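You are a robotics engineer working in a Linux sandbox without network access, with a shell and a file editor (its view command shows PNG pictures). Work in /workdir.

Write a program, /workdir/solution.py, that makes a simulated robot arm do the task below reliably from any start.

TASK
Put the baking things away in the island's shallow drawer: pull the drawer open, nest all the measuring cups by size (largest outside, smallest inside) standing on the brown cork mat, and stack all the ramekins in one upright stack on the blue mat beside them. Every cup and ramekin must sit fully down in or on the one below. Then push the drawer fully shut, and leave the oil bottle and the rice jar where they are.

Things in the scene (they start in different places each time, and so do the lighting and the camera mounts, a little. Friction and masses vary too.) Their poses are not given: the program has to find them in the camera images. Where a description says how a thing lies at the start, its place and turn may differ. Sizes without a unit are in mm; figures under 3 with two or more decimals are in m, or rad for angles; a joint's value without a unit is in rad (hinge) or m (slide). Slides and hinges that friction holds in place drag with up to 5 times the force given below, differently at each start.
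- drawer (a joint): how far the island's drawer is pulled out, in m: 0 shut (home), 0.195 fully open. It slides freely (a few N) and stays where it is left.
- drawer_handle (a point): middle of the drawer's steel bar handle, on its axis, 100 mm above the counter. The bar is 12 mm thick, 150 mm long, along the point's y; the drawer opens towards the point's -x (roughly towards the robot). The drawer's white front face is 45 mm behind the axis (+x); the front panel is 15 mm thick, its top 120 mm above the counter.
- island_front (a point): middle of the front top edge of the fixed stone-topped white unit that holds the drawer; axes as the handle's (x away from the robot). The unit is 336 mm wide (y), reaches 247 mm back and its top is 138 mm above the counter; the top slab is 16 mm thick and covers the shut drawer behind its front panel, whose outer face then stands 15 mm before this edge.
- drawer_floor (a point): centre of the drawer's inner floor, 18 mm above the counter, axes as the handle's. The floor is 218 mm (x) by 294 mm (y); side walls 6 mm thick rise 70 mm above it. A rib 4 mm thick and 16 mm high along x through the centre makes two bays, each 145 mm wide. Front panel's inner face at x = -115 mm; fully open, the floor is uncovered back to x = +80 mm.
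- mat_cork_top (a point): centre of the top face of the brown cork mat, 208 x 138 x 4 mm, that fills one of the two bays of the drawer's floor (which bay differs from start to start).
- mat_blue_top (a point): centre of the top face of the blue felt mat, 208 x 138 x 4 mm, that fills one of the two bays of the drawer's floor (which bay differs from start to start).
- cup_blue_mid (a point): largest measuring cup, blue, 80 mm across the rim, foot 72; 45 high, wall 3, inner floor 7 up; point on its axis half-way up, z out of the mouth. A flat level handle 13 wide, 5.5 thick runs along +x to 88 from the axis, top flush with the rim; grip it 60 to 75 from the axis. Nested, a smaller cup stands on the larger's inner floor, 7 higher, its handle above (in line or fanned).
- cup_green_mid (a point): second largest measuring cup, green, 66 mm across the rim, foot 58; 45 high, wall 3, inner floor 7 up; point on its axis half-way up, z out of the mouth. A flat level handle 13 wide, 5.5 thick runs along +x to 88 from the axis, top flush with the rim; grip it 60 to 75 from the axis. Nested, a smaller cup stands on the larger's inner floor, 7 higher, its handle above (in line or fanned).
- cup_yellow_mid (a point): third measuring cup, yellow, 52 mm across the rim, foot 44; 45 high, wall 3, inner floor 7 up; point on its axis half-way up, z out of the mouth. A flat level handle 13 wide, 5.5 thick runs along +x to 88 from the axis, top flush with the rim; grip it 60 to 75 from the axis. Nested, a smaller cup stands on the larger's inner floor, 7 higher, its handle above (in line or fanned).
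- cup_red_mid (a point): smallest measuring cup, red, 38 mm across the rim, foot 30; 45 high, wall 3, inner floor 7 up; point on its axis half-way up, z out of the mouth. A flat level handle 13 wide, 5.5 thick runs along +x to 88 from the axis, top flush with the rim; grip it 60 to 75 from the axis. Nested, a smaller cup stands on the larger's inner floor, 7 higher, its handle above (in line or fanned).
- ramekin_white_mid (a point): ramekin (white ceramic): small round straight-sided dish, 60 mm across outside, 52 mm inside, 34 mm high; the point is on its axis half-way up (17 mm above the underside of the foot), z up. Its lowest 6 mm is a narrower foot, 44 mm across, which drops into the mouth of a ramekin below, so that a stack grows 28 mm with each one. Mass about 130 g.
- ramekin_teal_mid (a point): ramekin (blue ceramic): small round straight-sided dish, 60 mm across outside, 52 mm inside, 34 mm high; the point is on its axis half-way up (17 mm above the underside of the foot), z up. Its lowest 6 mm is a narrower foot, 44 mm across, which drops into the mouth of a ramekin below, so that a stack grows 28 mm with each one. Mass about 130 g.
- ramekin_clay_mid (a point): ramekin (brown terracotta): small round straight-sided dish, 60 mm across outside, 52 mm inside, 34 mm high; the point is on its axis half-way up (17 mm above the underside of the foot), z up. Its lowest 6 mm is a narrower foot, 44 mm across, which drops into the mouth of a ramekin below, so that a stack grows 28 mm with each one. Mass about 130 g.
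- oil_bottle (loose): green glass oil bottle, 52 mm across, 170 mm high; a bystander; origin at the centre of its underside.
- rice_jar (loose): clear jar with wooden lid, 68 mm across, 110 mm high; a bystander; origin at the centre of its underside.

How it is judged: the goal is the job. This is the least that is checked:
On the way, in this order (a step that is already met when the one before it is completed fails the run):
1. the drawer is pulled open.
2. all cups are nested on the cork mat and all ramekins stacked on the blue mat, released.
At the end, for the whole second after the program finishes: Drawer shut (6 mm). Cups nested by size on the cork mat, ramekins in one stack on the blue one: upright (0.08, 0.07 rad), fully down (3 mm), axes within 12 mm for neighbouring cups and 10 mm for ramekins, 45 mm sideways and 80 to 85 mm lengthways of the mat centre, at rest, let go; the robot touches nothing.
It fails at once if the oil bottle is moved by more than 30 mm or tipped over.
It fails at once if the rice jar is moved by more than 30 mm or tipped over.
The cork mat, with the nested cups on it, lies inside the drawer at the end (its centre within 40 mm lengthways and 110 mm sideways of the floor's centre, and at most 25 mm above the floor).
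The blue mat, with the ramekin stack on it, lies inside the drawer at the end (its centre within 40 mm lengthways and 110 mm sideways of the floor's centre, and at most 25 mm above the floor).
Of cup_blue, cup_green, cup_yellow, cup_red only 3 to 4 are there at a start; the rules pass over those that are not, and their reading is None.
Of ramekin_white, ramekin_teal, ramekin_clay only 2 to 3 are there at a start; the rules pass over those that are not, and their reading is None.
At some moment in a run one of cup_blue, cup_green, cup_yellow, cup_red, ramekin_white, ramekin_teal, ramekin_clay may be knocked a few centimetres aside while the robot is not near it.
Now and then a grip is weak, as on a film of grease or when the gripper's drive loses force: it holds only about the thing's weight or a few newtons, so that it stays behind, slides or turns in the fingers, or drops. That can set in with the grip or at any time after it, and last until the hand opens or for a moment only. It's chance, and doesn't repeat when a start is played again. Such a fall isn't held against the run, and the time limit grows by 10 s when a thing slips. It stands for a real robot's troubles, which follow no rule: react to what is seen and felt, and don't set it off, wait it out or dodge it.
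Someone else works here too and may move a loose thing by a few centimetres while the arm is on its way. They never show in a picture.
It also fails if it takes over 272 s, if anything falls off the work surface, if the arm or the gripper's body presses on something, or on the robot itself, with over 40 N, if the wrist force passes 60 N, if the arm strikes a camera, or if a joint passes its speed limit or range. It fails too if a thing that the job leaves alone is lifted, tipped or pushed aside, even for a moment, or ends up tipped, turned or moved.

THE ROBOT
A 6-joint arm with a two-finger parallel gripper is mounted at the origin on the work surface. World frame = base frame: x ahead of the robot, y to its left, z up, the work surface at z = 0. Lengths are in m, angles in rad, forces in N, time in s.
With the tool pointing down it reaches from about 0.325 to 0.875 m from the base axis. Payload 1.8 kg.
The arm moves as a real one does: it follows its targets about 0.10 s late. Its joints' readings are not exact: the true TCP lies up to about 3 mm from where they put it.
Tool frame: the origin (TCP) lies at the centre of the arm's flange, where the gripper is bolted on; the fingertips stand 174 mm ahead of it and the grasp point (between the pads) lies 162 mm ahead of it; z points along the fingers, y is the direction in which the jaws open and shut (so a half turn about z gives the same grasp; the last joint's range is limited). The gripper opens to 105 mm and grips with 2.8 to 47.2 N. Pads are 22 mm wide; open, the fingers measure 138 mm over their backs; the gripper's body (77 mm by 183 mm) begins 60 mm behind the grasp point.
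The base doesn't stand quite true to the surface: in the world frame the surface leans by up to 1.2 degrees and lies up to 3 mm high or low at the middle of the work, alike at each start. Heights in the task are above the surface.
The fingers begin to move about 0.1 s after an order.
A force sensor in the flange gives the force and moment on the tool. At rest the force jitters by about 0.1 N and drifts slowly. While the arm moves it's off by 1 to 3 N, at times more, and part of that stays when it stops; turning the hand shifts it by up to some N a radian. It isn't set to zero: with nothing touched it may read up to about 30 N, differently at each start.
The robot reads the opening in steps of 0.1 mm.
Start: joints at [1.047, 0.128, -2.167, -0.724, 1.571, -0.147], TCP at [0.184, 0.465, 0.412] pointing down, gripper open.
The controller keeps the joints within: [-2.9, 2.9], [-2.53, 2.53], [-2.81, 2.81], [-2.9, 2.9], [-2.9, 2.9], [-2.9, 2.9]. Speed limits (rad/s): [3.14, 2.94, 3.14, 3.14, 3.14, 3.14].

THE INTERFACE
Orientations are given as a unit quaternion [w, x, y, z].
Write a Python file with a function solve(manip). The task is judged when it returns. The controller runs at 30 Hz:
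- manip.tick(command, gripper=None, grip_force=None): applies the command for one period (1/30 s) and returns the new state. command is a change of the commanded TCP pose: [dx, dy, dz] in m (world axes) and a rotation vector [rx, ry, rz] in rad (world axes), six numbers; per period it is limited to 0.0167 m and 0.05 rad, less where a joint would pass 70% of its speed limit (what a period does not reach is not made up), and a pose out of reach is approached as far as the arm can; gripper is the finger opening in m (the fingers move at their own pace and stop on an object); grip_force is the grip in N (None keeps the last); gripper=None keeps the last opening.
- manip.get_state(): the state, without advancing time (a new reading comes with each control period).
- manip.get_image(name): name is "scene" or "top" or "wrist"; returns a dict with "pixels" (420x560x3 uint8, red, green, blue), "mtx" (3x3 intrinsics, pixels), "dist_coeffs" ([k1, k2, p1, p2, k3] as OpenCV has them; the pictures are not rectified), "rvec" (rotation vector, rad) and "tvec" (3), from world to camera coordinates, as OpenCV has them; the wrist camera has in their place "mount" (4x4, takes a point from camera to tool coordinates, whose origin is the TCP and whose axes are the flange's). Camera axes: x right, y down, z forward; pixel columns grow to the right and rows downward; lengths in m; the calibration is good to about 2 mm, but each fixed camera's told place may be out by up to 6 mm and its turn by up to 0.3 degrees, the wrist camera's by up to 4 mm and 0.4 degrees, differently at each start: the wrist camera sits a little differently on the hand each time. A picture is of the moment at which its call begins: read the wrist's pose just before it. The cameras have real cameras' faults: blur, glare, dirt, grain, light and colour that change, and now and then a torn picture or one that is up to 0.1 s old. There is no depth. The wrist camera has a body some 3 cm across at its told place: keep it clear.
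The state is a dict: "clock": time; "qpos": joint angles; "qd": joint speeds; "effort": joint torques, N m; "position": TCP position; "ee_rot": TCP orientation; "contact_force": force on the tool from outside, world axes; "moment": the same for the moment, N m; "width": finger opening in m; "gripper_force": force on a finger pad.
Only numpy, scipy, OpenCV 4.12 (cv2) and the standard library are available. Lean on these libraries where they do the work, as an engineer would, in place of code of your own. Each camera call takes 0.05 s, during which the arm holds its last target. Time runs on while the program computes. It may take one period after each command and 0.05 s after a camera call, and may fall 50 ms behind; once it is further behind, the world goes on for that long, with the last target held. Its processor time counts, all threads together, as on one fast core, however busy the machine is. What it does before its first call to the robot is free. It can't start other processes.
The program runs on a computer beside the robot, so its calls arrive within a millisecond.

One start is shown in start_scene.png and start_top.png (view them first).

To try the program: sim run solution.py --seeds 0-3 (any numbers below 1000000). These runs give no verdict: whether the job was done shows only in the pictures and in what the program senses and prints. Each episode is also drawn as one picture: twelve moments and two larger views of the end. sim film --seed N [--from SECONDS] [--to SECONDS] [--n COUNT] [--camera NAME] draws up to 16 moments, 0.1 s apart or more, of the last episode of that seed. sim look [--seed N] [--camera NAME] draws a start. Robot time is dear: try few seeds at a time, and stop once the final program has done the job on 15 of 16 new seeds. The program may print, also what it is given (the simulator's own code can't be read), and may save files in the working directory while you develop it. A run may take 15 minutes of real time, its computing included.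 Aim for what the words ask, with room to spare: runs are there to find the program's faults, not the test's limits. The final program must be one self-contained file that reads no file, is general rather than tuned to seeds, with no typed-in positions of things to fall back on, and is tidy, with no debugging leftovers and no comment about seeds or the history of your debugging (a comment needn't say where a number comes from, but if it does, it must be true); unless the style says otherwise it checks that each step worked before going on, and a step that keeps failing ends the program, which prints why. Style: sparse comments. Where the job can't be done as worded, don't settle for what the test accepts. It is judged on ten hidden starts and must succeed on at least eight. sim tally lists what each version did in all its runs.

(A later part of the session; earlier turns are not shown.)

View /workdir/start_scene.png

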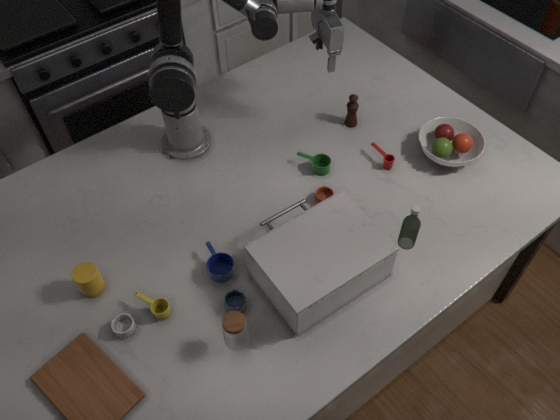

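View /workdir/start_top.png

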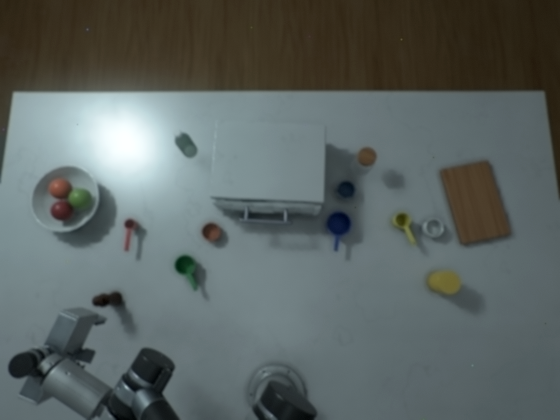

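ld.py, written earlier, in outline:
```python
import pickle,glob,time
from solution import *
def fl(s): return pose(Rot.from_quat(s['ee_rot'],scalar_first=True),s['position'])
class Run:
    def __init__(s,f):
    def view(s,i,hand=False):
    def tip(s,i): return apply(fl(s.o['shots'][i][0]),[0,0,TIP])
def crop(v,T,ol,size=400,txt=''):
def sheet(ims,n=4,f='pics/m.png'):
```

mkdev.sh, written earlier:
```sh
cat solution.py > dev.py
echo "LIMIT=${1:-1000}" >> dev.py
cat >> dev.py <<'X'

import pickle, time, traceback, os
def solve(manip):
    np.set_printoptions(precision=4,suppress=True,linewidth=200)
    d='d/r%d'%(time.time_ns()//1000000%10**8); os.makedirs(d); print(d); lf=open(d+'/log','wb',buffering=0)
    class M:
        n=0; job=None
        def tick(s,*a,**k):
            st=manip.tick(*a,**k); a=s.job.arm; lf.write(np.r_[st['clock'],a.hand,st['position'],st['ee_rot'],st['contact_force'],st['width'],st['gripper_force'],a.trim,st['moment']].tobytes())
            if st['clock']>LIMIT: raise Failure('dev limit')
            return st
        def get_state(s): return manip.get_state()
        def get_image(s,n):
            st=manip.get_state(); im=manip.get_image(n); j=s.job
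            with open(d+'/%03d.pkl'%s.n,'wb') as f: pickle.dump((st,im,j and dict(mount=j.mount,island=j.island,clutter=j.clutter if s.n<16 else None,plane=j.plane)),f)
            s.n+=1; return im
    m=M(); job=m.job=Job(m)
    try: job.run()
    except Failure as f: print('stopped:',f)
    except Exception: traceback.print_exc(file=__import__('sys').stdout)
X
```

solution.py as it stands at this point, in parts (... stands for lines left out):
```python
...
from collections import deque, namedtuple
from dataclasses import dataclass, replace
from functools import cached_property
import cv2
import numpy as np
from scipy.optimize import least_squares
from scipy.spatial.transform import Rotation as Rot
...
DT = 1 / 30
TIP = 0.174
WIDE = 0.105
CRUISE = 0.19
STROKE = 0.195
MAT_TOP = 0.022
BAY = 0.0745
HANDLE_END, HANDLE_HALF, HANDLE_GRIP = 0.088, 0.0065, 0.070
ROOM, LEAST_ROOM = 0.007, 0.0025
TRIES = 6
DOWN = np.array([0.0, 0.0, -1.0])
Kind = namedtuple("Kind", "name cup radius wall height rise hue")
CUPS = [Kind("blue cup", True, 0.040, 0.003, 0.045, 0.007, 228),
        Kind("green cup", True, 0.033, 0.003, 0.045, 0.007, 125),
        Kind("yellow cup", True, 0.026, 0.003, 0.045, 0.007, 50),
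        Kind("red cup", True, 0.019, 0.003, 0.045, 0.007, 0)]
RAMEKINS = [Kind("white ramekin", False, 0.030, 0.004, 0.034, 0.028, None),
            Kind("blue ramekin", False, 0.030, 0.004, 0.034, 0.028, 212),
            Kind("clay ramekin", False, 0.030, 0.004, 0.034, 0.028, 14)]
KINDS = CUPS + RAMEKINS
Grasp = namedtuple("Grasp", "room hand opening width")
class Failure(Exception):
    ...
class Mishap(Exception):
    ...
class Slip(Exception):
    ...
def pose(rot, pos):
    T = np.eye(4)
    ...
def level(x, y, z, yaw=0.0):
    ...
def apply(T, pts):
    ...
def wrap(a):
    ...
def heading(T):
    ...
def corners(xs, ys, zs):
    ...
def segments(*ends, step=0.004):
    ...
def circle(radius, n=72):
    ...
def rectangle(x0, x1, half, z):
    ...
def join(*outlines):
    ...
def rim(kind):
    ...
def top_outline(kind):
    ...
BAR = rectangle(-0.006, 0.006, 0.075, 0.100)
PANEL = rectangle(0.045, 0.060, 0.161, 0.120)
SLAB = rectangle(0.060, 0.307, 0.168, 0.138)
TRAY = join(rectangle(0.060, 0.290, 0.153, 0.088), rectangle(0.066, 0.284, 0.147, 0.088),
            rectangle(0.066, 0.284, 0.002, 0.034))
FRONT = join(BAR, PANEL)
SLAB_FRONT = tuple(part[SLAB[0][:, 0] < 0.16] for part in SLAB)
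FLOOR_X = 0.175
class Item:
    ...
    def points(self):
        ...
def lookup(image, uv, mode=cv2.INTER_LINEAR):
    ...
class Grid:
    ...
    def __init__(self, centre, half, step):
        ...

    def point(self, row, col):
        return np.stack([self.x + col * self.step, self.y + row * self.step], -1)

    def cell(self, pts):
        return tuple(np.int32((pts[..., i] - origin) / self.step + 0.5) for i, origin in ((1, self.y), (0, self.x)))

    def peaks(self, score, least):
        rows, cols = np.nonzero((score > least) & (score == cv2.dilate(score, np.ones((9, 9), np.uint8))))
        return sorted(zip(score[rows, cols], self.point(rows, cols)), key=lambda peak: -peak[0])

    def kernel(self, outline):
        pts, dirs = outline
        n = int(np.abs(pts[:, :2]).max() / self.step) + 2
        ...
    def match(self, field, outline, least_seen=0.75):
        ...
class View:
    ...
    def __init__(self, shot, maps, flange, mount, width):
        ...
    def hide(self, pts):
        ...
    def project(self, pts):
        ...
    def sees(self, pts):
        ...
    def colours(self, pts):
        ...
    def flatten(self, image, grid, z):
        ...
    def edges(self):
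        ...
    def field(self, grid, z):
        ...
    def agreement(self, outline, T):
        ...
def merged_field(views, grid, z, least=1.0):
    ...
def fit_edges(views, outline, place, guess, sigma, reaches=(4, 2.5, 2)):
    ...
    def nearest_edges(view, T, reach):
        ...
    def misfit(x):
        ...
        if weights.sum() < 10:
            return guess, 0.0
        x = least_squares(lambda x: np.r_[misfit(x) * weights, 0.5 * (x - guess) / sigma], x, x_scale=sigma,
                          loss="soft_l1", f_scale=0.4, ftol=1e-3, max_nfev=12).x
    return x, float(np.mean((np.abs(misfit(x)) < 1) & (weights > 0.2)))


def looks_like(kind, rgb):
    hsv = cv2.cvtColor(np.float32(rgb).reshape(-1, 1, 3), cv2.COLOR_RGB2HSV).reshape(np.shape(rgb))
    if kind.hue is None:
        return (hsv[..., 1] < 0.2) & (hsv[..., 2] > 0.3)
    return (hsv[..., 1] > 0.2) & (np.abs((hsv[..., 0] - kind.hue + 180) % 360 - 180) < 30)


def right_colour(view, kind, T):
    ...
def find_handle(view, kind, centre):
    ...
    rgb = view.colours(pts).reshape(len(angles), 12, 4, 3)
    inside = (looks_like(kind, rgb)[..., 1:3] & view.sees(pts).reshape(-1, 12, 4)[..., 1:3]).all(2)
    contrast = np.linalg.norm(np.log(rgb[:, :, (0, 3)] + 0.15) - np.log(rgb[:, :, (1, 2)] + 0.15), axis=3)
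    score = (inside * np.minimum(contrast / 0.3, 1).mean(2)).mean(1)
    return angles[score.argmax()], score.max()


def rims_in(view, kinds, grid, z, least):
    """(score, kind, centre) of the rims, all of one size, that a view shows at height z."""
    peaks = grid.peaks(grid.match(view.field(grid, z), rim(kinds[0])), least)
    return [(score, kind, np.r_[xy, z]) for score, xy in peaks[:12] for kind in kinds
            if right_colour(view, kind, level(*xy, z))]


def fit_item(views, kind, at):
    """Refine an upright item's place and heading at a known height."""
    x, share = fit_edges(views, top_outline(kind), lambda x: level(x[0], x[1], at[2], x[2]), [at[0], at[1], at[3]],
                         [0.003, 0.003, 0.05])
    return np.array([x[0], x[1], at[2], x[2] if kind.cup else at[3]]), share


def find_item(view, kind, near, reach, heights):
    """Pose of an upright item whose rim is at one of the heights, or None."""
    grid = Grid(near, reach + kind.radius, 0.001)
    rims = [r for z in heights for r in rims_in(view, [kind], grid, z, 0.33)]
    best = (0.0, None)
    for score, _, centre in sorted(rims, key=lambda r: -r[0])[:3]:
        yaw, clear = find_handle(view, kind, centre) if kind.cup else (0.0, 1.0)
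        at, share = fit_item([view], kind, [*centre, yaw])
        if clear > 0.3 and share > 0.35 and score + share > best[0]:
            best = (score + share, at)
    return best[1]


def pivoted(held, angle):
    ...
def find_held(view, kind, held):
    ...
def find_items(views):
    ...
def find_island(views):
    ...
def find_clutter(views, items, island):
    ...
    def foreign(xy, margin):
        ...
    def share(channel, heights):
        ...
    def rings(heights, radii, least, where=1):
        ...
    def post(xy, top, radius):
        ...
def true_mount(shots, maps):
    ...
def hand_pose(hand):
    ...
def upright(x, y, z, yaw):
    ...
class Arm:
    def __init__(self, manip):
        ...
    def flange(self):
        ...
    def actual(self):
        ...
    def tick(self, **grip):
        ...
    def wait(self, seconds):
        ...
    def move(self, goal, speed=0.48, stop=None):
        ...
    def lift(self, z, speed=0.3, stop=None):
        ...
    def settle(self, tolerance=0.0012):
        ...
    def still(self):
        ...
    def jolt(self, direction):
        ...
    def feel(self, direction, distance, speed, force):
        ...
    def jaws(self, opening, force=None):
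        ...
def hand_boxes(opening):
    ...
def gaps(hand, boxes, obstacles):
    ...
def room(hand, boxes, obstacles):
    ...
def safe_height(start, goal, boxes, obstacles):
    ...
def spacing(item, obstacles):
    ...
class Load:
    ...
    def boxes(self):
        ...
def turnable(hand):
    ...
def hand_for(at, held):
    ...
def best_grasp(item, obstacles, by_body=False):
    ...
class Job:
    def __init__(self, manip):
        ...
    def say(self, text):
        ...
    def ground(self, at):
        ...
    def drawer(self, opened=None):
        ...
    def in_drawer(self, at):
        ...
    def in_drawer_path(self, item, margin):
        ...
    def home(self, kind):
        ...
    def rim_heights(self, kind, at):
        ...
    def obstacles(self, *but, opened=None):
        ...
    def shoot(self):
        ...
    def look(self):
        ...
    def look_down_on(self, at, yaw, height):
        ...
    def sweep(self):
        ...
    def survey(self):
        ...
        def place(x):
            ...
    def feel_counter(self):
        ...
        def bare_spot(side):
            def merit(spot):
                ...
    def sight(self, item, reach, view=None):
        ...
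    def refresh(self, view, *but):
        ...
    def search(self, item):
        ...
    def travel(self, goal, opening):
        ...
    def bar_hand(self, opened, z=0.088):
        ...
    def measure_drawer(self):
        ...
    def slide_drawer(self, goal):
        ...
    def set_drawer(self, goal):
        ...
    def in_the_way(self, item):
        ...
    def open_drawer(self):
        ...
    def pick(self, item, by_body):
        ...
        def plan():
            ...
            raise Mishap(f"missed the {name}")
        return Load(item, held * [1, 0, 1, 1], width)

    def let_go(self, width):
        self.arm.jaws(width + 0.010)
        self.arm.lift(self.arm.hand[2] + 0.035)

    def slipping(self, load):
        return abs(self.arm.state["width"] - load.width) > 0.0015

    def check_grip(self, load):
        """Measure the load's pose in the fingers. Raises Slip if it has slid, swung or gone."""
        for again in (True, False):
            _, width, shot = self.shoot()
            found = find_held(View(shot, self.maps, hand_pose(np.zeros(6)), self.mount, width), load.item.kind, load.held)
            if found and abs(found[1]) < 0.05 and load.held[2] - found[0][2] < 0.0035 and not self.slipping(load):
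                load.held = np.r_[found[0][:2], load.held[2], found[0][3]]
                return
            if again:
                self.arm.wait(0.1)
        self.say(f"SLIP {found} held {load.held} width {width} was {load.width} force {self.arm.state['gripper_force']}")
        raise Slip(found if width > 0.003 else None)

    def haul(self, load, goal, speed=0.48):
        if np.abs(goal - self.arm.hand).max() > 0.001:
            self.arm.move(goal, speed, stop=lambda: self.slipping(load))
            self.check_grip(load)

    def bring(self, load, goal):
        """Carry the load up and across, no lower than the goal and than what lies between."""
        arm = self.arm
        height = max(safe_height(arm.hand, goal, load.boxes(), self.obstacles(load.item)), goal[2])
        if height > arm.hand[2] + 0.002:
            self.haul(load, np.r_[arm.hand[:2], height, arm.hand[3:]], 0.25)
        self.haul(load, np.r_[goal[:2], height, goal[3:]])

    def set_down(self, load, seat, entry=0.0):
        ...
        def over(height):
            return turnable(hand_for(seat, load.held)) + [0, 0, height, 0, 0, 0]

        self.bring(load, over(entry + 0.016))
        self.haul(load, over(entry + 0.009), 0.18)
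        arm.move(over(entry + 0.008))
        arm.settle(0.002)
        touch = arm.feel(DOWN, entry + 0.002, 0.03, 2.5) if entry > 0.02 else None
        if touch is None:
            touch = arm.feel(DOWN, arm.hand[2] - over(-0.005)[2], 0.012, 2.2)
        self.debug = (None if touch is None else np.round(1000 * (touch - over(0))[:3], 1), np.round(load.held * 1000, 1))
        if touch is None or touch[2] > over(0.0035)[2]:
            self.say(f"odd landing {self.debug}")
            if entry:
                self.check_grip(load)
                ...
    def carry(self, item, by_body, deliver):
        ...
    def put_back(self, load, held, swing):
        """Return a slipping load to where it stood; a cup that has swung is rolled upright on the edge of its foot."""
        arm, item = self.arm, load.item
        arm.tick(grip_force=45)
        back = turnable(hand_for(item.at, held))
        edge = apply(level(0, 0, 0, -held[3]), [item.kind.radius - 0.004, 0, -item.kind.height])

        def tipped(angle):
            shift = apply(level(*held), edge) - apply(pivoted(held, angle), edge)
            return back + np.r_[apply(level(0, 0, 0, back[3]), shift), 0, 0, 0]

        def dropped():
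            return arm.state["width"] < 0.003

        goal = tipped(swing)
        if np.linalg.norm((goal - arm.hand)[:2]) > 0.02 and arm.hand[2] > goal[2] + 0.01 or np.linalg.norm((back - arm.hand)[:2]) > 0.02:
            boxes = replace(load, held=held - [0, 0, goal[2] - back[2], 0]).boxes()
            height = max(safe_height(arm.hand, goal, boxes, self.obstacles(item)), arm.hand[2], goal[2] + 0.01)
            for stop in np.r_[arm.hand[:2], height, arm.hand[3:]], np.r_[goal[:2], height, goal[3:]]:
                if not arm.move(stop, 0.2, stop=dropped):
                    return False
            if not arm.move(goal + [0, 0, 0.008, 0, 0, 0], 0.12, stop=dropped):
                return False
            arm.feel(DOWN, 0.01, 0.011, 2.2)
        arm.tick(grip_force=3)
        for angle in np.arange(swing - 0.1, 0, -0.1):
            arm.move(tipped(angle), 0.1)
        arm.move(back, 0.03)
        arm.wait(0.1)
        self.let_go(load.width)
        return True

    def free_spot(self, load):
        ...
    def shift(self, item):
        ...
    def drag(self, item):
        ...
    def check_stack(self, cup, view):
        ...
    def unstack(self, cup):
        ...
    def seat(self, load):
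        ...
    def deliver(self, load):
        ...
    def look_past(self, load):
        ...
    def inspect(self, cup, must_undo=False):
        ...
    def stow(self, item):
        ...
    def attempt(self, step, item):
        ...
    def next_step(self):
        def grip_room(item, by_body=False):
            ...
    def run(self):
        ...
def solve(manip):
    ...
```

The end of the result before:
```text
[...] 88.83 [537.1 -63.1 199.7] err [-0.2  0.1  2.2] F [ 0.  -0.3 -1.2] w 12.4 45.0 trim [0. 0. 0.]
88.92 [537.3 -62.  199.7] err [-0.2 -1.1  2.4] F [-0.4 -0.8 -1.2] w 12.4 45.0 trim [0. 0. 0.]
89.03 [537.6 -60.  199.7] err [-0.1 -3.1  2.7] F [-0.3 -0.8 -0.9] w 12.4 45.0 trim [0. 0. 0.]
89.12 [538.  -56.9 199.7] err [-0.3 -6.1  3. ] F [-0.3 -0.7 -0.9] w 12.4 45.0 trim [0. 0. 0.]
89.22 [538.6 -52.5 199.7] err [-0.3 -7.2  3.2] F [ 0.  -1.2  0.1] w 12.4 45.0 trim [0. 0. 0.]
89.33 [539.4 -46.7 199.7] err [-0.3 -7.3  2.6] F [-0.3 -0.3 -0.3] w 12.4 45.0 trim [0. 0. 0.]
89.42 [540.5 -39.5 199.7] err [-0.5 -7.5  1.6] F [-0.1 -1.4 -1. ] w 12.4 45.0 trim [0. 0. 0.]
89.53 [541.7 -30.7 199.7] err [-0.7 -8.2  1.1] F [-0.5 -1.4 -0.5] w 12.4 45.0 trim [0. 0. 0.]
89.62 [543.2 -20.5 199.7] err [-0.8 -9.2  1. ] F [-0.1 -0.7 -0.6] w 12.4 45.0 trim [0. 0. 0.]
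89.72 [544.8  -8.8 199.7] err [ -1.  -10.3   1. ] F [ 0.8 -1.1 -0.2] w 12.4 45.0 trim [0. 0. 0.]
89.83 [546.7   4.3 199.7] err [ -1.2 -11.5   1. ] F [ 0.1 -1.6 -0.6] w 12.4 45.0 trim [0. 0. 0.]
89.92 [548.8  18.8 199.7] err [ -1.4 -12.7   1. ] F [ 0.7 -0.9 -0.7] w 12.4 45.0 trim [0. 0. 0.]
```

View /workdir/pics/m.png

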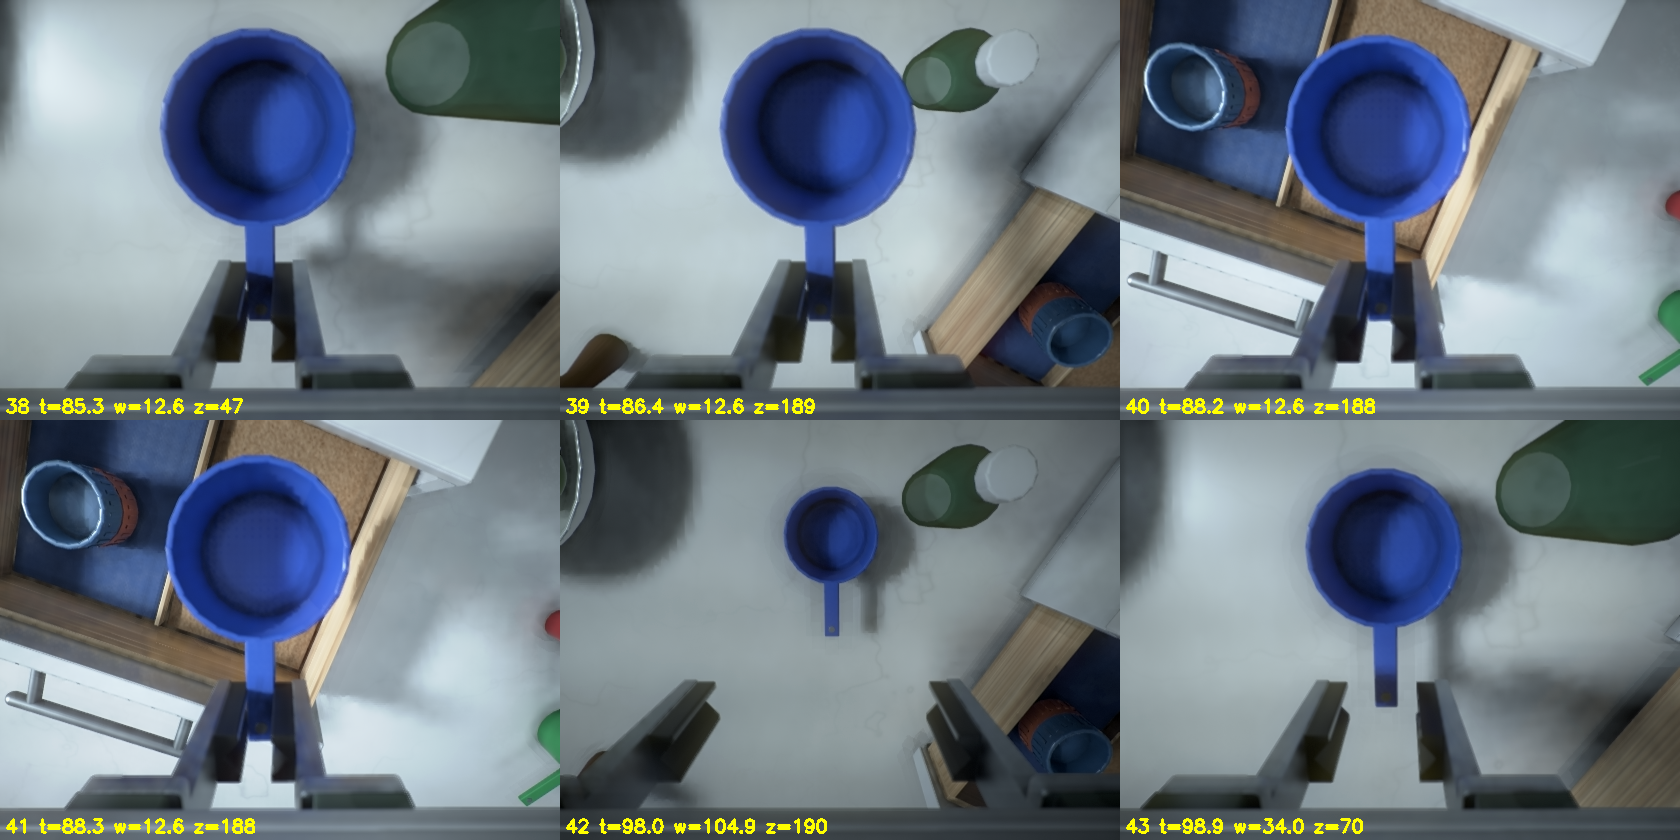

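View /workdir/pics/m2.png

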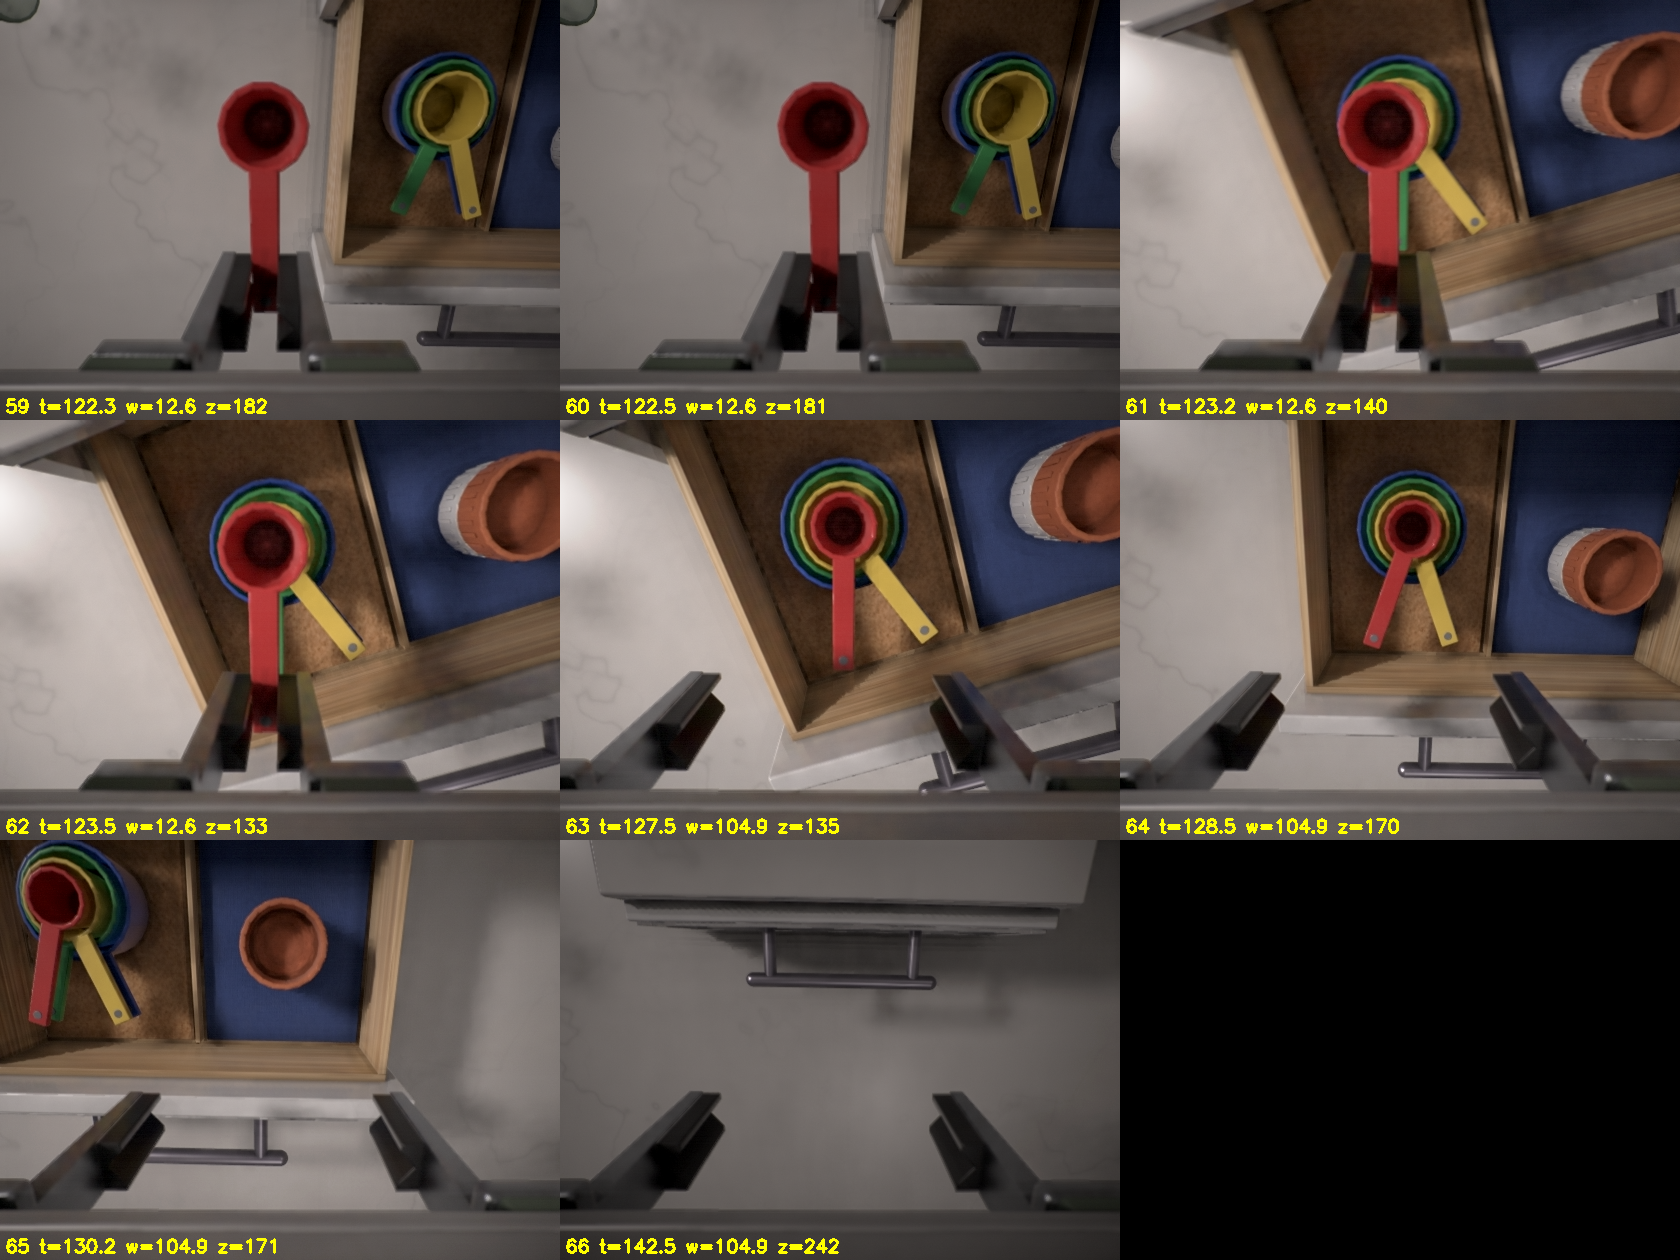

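```bash
cd /workdir; python3 - <<'E'
exec(open('ed.py').read())
rep('''    def peaks(self, score, least):
        rows, cols = np.nonzero((score > least) & (score == cv2.dilate(score, np.ones((9, 9), np.uint8))))''','''    def peaks(self, score, least, window=9):
        rows, cols = np.nonzero((score > least) & (score == cv2.dilate(score, np.ones((window, window), np.uint8))))''')
rep("def looks_like(kind, rgb):","def looks_like(kind, rgb, spread=30):")
rep("% 360 - 180) < 30)","% 360 - 180) < spread)")
between("def rims_in(","def fit_item",'''def colour_step(view, kind, centre):
    """How much more of the item's own colour lies on a rim than just outside it."""
    on, off = (looks_like(kind, view.colours(centre + circle(kind.radius + d)[0]), 14).mean() for d in (-0.0015, 0.002))
    return on - off


def rims_in(view, kinds, grid, z, least, window=9):
    """(score, kind, centre) of the rims, all of one size, that a view shows at height z."""
    peaks = grid.peaks(grid.match(view.field(grid, z), rim(kinds[0])), least, window)
    return [(score, kind, np.r_[xy, z]) for score, xy in peaks[:16] for kind in kinds
            if right_colour(view, kind, level(*xy, z))]


''')
rep('''    rims = [r for z in heights for r in rims_in(view, [kind], grid, z, 0.33)]
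''','''    rims = [(score + kind.cup * colour_step(view, kind, centre), centre)
            for z in heights for score, _, centre in rims_in(view, [kind], grid, z, 0.33, 3)]
''')
rep("for score, _, centre in sorted(rims, key=lambda r: -r[0])[:3]:","for score, centre in sorted(rims, key=lambda r: -r[0])[:3]:")
between("    def check_grip(","    def haul(",'''    def check_grip(self, load, slide=0.013):
        """Measure the load's pose in the fingers. Raises Slip if it has swung, slid too far or gone."""
        for _ in range(3):
            _, width, shot = self.shoot()
            if width < load.width / 3:
                raise Slip(None)
            view = View(shot, self.maps, hand_pose(np.zeros(6)), self.mount, width)
            found = find_held(view, load.item.kind, load.held)
            if found is not None:
                held, swing = found
                drop = load.held[2] - held[2]
                if abs(swing) < 0.05 and drop < slide and held[2] > 0.007:
                    if drop > 0.0025: self.say(f"slid {drop}")
                    load.held = held if drop > 0.0025 else np.r_[held[:2], load.held[2], held[3]]
                    load.width = width
                    return
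            self.arm.wait(0.07)
        self.say(f"SLIP {found} held {load.held} width {width} was {load.width} force {self.arm.state['gripper_force']}")
        raise Slip(found or (load.held, 1.2 * (load.held[0] > 0.03)))

''')
between("    def haul(","    def bring(",'''    def haul(self, load, goal, speed=0.48):
        """Move with the load, and check the grip on arrival or as soon as the jaws give."""
        while np.abs(goal - self.arm.hand).max() > 0.001:
            self.arm.move(goal, speed, stop=lambda: abs(self.arm.state["width"] - load.width) > 0.0015)
            self.check_grip(load)

''')
between("    def slipping(","    def check_grip(","")
rep("            self.check_grip(load)\n            deliver","            self.check_grip(load, 0.0035)\n            deliver")
rep("if np.linalg.norm((goal - arm.hand)[:2]) > 0.02 and arm.hand[2] > goal[2] + 0.01 or np.linalg.norm((back - arm.hand)[:2]) > 0.02:","if np.linalg.norm((goal - arm.hand)[:3]) > 0.02:")
rep("if not arm.move(stop, 0.2, stop=dropped):","if not arm.move(stop, 0.3, stop=dropped):")
save()
E
python3 -c "
from ld import *
for d,ii,k,z in (('d/r19212804',(63,64),3,.088),('d/r18781959',(67,68,69),2,.081)):
  r=Run(d)
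  for i in ii: t=time.time(); print(find_item(r.view(i),CUPS[k],r.view(ii[0]).camera[:3,3],.03,[z])*1000,time.time()-t)
"; rm -r d/r1921286* d/r19212724 d/r18563889; sh mkdev.sh; time sim run dev.py --seeds 8-15 | grep -v -e 'seat room' -e 'put away' -e ' check ' -e plane
```

```text
[ 539.2    6.1   88.  2523.3] 0.22058653831481934
[ 539.5    5.8   88.  2521.7] 0.16743874549865723
[ 500.6  -36.4   81.  3497.4] 0.17202043533325195
[ 500.8  -35.2   81.  3497.6] 0.15916991233825684
[ 500.3  -36.1   81.  3496.9] 0.15638422966003418
seed 8: ran (128.72 s, 3.58 s of it while the program computed)
  peaks (forces smoothed over 0.04 s; joint_speed as a share of its limit): {'wrist_N': 32.12, 'joint_speed': 0.51}; upsets: ['ramekin_teal knocked at 15.6 s', 'cup_blue was moved 16 mm at 30.6 s']
  printed:
    d/r19747783
      15.2 s  found red cup, blue cup, clay ramekin, green cup, yellow cup, blue ramekin, white ramekin
      42.6 s  moved the clay ramekin out of the way (array([ 0.1, -1.2, -0. ]), array([ -0.5,   0. ,  20.2, 348.2]))
      56.4 s  drawer is 194.9 mm out 195.0
      85.7 s  the white ramekin was not where it had been
      88.3 s  the white ramekin was not where it had been
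      91.0 s  the white ramekin was not where it had been
      93.6 s  the white ramekin was not where it had been
      99.7 s  lost sight of the white ramekin
     102.1 s  the white ramekin was not where it had been
    stopped: the white ramekin has gone wrong 6 times
seed 9: ran (165.79 s, 2.99 s of it while the program computed)
  peaks (forces smoothed over 0.04 s; joint_speed as a share of its limit): {'wrist_N': 34.5, 'joint_speed': 0.62}; upsets: ['cup_blue was moved 22 mm at 30.0 s', 'ramekin_clay knocked at 39.2 s']
  printed:
    d/r19747844
      15.2 s  found red cup, clay ramekin, blue cup, yellow cup, white ramekin, blue ramekin, green cup
      40.5 s  moved the white ramekin out of the way (array([ 0.6,  0.7, -0.1]), array([  -1.1,    0.1,   20.2, -440.9]))
      54.4 s  drawer is 194.7 mm out 195.0
     164.4 s  drawer is 0.1 mm out 0.7
     164.4 s  done
seed 10: ran (152.97 s, 2.59 s of it while the program computed)
  peaks (forces smoothed over 0.04 s; joint_speed as a share of its limit): {'wrist_N': 33.69, 'joint_speed': 0.53}; upsets: ['cup_red knocked at 16.2 s']
  printed:
    d/r19747407
      15.2 s  found red cup, clay ramekin, green cup, yellow cup, blue ramekin, white ramekin
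      43.3 s  moved the yellow cup out of the way (array([ 0.5, -0.1, -0.3]), array([  69.9,    0. ,    9.9, 3147.4]))
      57.2 s  drawer is 194.7 mm out 195.0
     151.6 s  drawer is -0.5 mm out 0.0
     151.6 s  done
seed 11: ran (139.65 s, 2.77 s of it while the program computed)
  peaks (forces smoothed over 0.04 s; joint_speed as a share of its limit): {'wrist_N': 32.61, 'joint_speed': 0.54}; upsets: ['ramekin_white knocked at 23.2 s']
  printed:
    d/r19747601
      15.2 s  found blue cup, red cup, clay ramekin, yellow cup, green cup, white ramekin
      46.4 s  drawer is 193.0 mm out 195.0
     138.3 s  drawer is -1.8 mm out 0.0
     138.3 s  done
seed 12: ran (196.59 s, 2.33 s of it while the program computed)
  peaks (forces smoothed over 0.04 s; joint_speed as a share of its limit): {'wrist_N': 36.58, 'joint_speed': 0.65}; upsets: ['cup_yellow knocked at 15.1 s']
  printed:
    d/r20045166
      15.2 s  found white ramekin, red cup, green cup, blue cup, yellow cup, clay ramekin, blue ramekin
      46.5 s  moved the yellow cup out of the way (array([ 0.3,  0.7, -0.2]), array([  -0.6,    0. ,   20.1, 2525.3]))
      56.5 s  moved the clay ramekin out of the way (array([ 0.8,  0.3, -0.1]), array([  -0.2,   -0.1,   20.2, -241.6]))
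      70.2 s  drawer is 192.6 mm out 195.0
     180.0 s  drawer is -3.8 mm out 0.0
     187.7 s  drawer is -4.0 mm out 0.0
     195.2 s  drawer is -0.4 mm out 0.0
     195.2 s  done
seed 13: ran (185.46 s, 2.86 s of it while the program computed)
  peaks (forces smoothed over 0.04 s; joint_speed as a share of its limit): {'wrist_N': 37.67, 'joint_speed': 0.61}; upsets: ['cup_blue was moved 32 mm at 28.8 s', 'cup_blue knocked at 48.4 s']
  printed:
    d/r20050030
      15.2 s  found red cup, clay ramekin, green cup, white ramekin, blue cup, blue ramekin, yellow cup
      47.0 s  drawer is 194.7 mm out 195.0
      52.3 s  slid 0.012
      54.3 s  the clay ramekin slipped
     147.8 s  the blue ramekin has to be placed again
     156.8 s  moved the blue ramekin out of the way (array([-0.7,  0.1,  0.1]), array([  -0.1,   -0.2,   20.2, -262.1]))
     184.1 s  drawer is 0.1 mm out 1.0
     184.1 s  done
seed 14: ran (184.66 s, 2.86 s of it while the program computed)
  peaks (forces smoothed over 0.04 s; joint_speed as a share of its limit): {'wrist_N': 35.76, 'joint_speed': 0.65}; upsets: ['ramekin_teal knocked at 47.6 s']
  printed:
    d/r20094076
      15.2 s  found white ramekin, blue cup, red cup, clay ramekin, yellow cup, blue ramekin
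      41.7 s  moved the red cup out of the way (array([-0.3, -0.1, -0.2]), array([  69.4,    0.1,   10.2, 3142.4]))
      56.1 s  moved the clay ramekin out of the way (array([ 0.1,  0.9, -0.1]), array([ -0.3,   0.2,  20.2, 799.8]))
      65.9 s  moved the blue ramekin out of the way (array([ 0.2, -1. ,  0.2]), array([ -0.1,   0.5,  20.2, 302.2]))
      79.8 s  drawer is 193.9 mm out 195.0
     112.5 s  SLIP (array([-0.0001,  0.0001,  0.0072,  1.2881]), 0.0) held [-0.0004  0.      0.0202  1.2881] width 0.058164 was 0.060384 force 14.999721344938735
     113.4 s  the blue ramekin slipped
     132.6 s  the blue cup slipped
     183.3 s  drawer is -1.0 mm out 0.0
     183.3 s  done
seed 15: ran (36.68 s, 3.29 s of it while the program computed)
  peaks (forces smoothed over 0.04 s; joint_speed as a share of its limit): {'wrist_N': 28.2, 'joint_speed': 0.49}; upsets: ['ramekin_white knocked at 34.6 s']
  printed:
    d/r20156092
      15.2 s  found clay ramekin, blue cup, red cup, yellow cup, blue ramekin, green cup, white ramekin
      34.8 s  no room to grip the white ramekin
      34.8 s  no room to grip the white ramekin
      34.8 s  no room to grip the white ramekin
      34.8 s  no room to grip the white ramekin
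      34.8 s  no room to grip the white ramekin
      34.8 s  no room to grip the white ramekin
    stopped: the white ramekin has gone wrong 6 times
seed 8 drawn, picture: /workdir/pics/film_43_8.png
seed 9 drawn, picture: /workdir/pics/film_43_9.png
seed 10 drawn, picture: /workdir/pics/film_43_10.png
seed 11 drawn, picture: /workdir/pics/film_43_11.png
seed 12 drawn, picture: /workdir/pics/film_43_12.png
seed 13 drawn, picture: /workdir/pics/film_43_13.png
seed 14 drawn, picture: /workdir/pics/film_43_14.png
seed 15 drawn, picture: /workdir/pics/film_43_15.png
8 run

real	13m5.942s
user	0m0.109s
sys	0m0.041s
```

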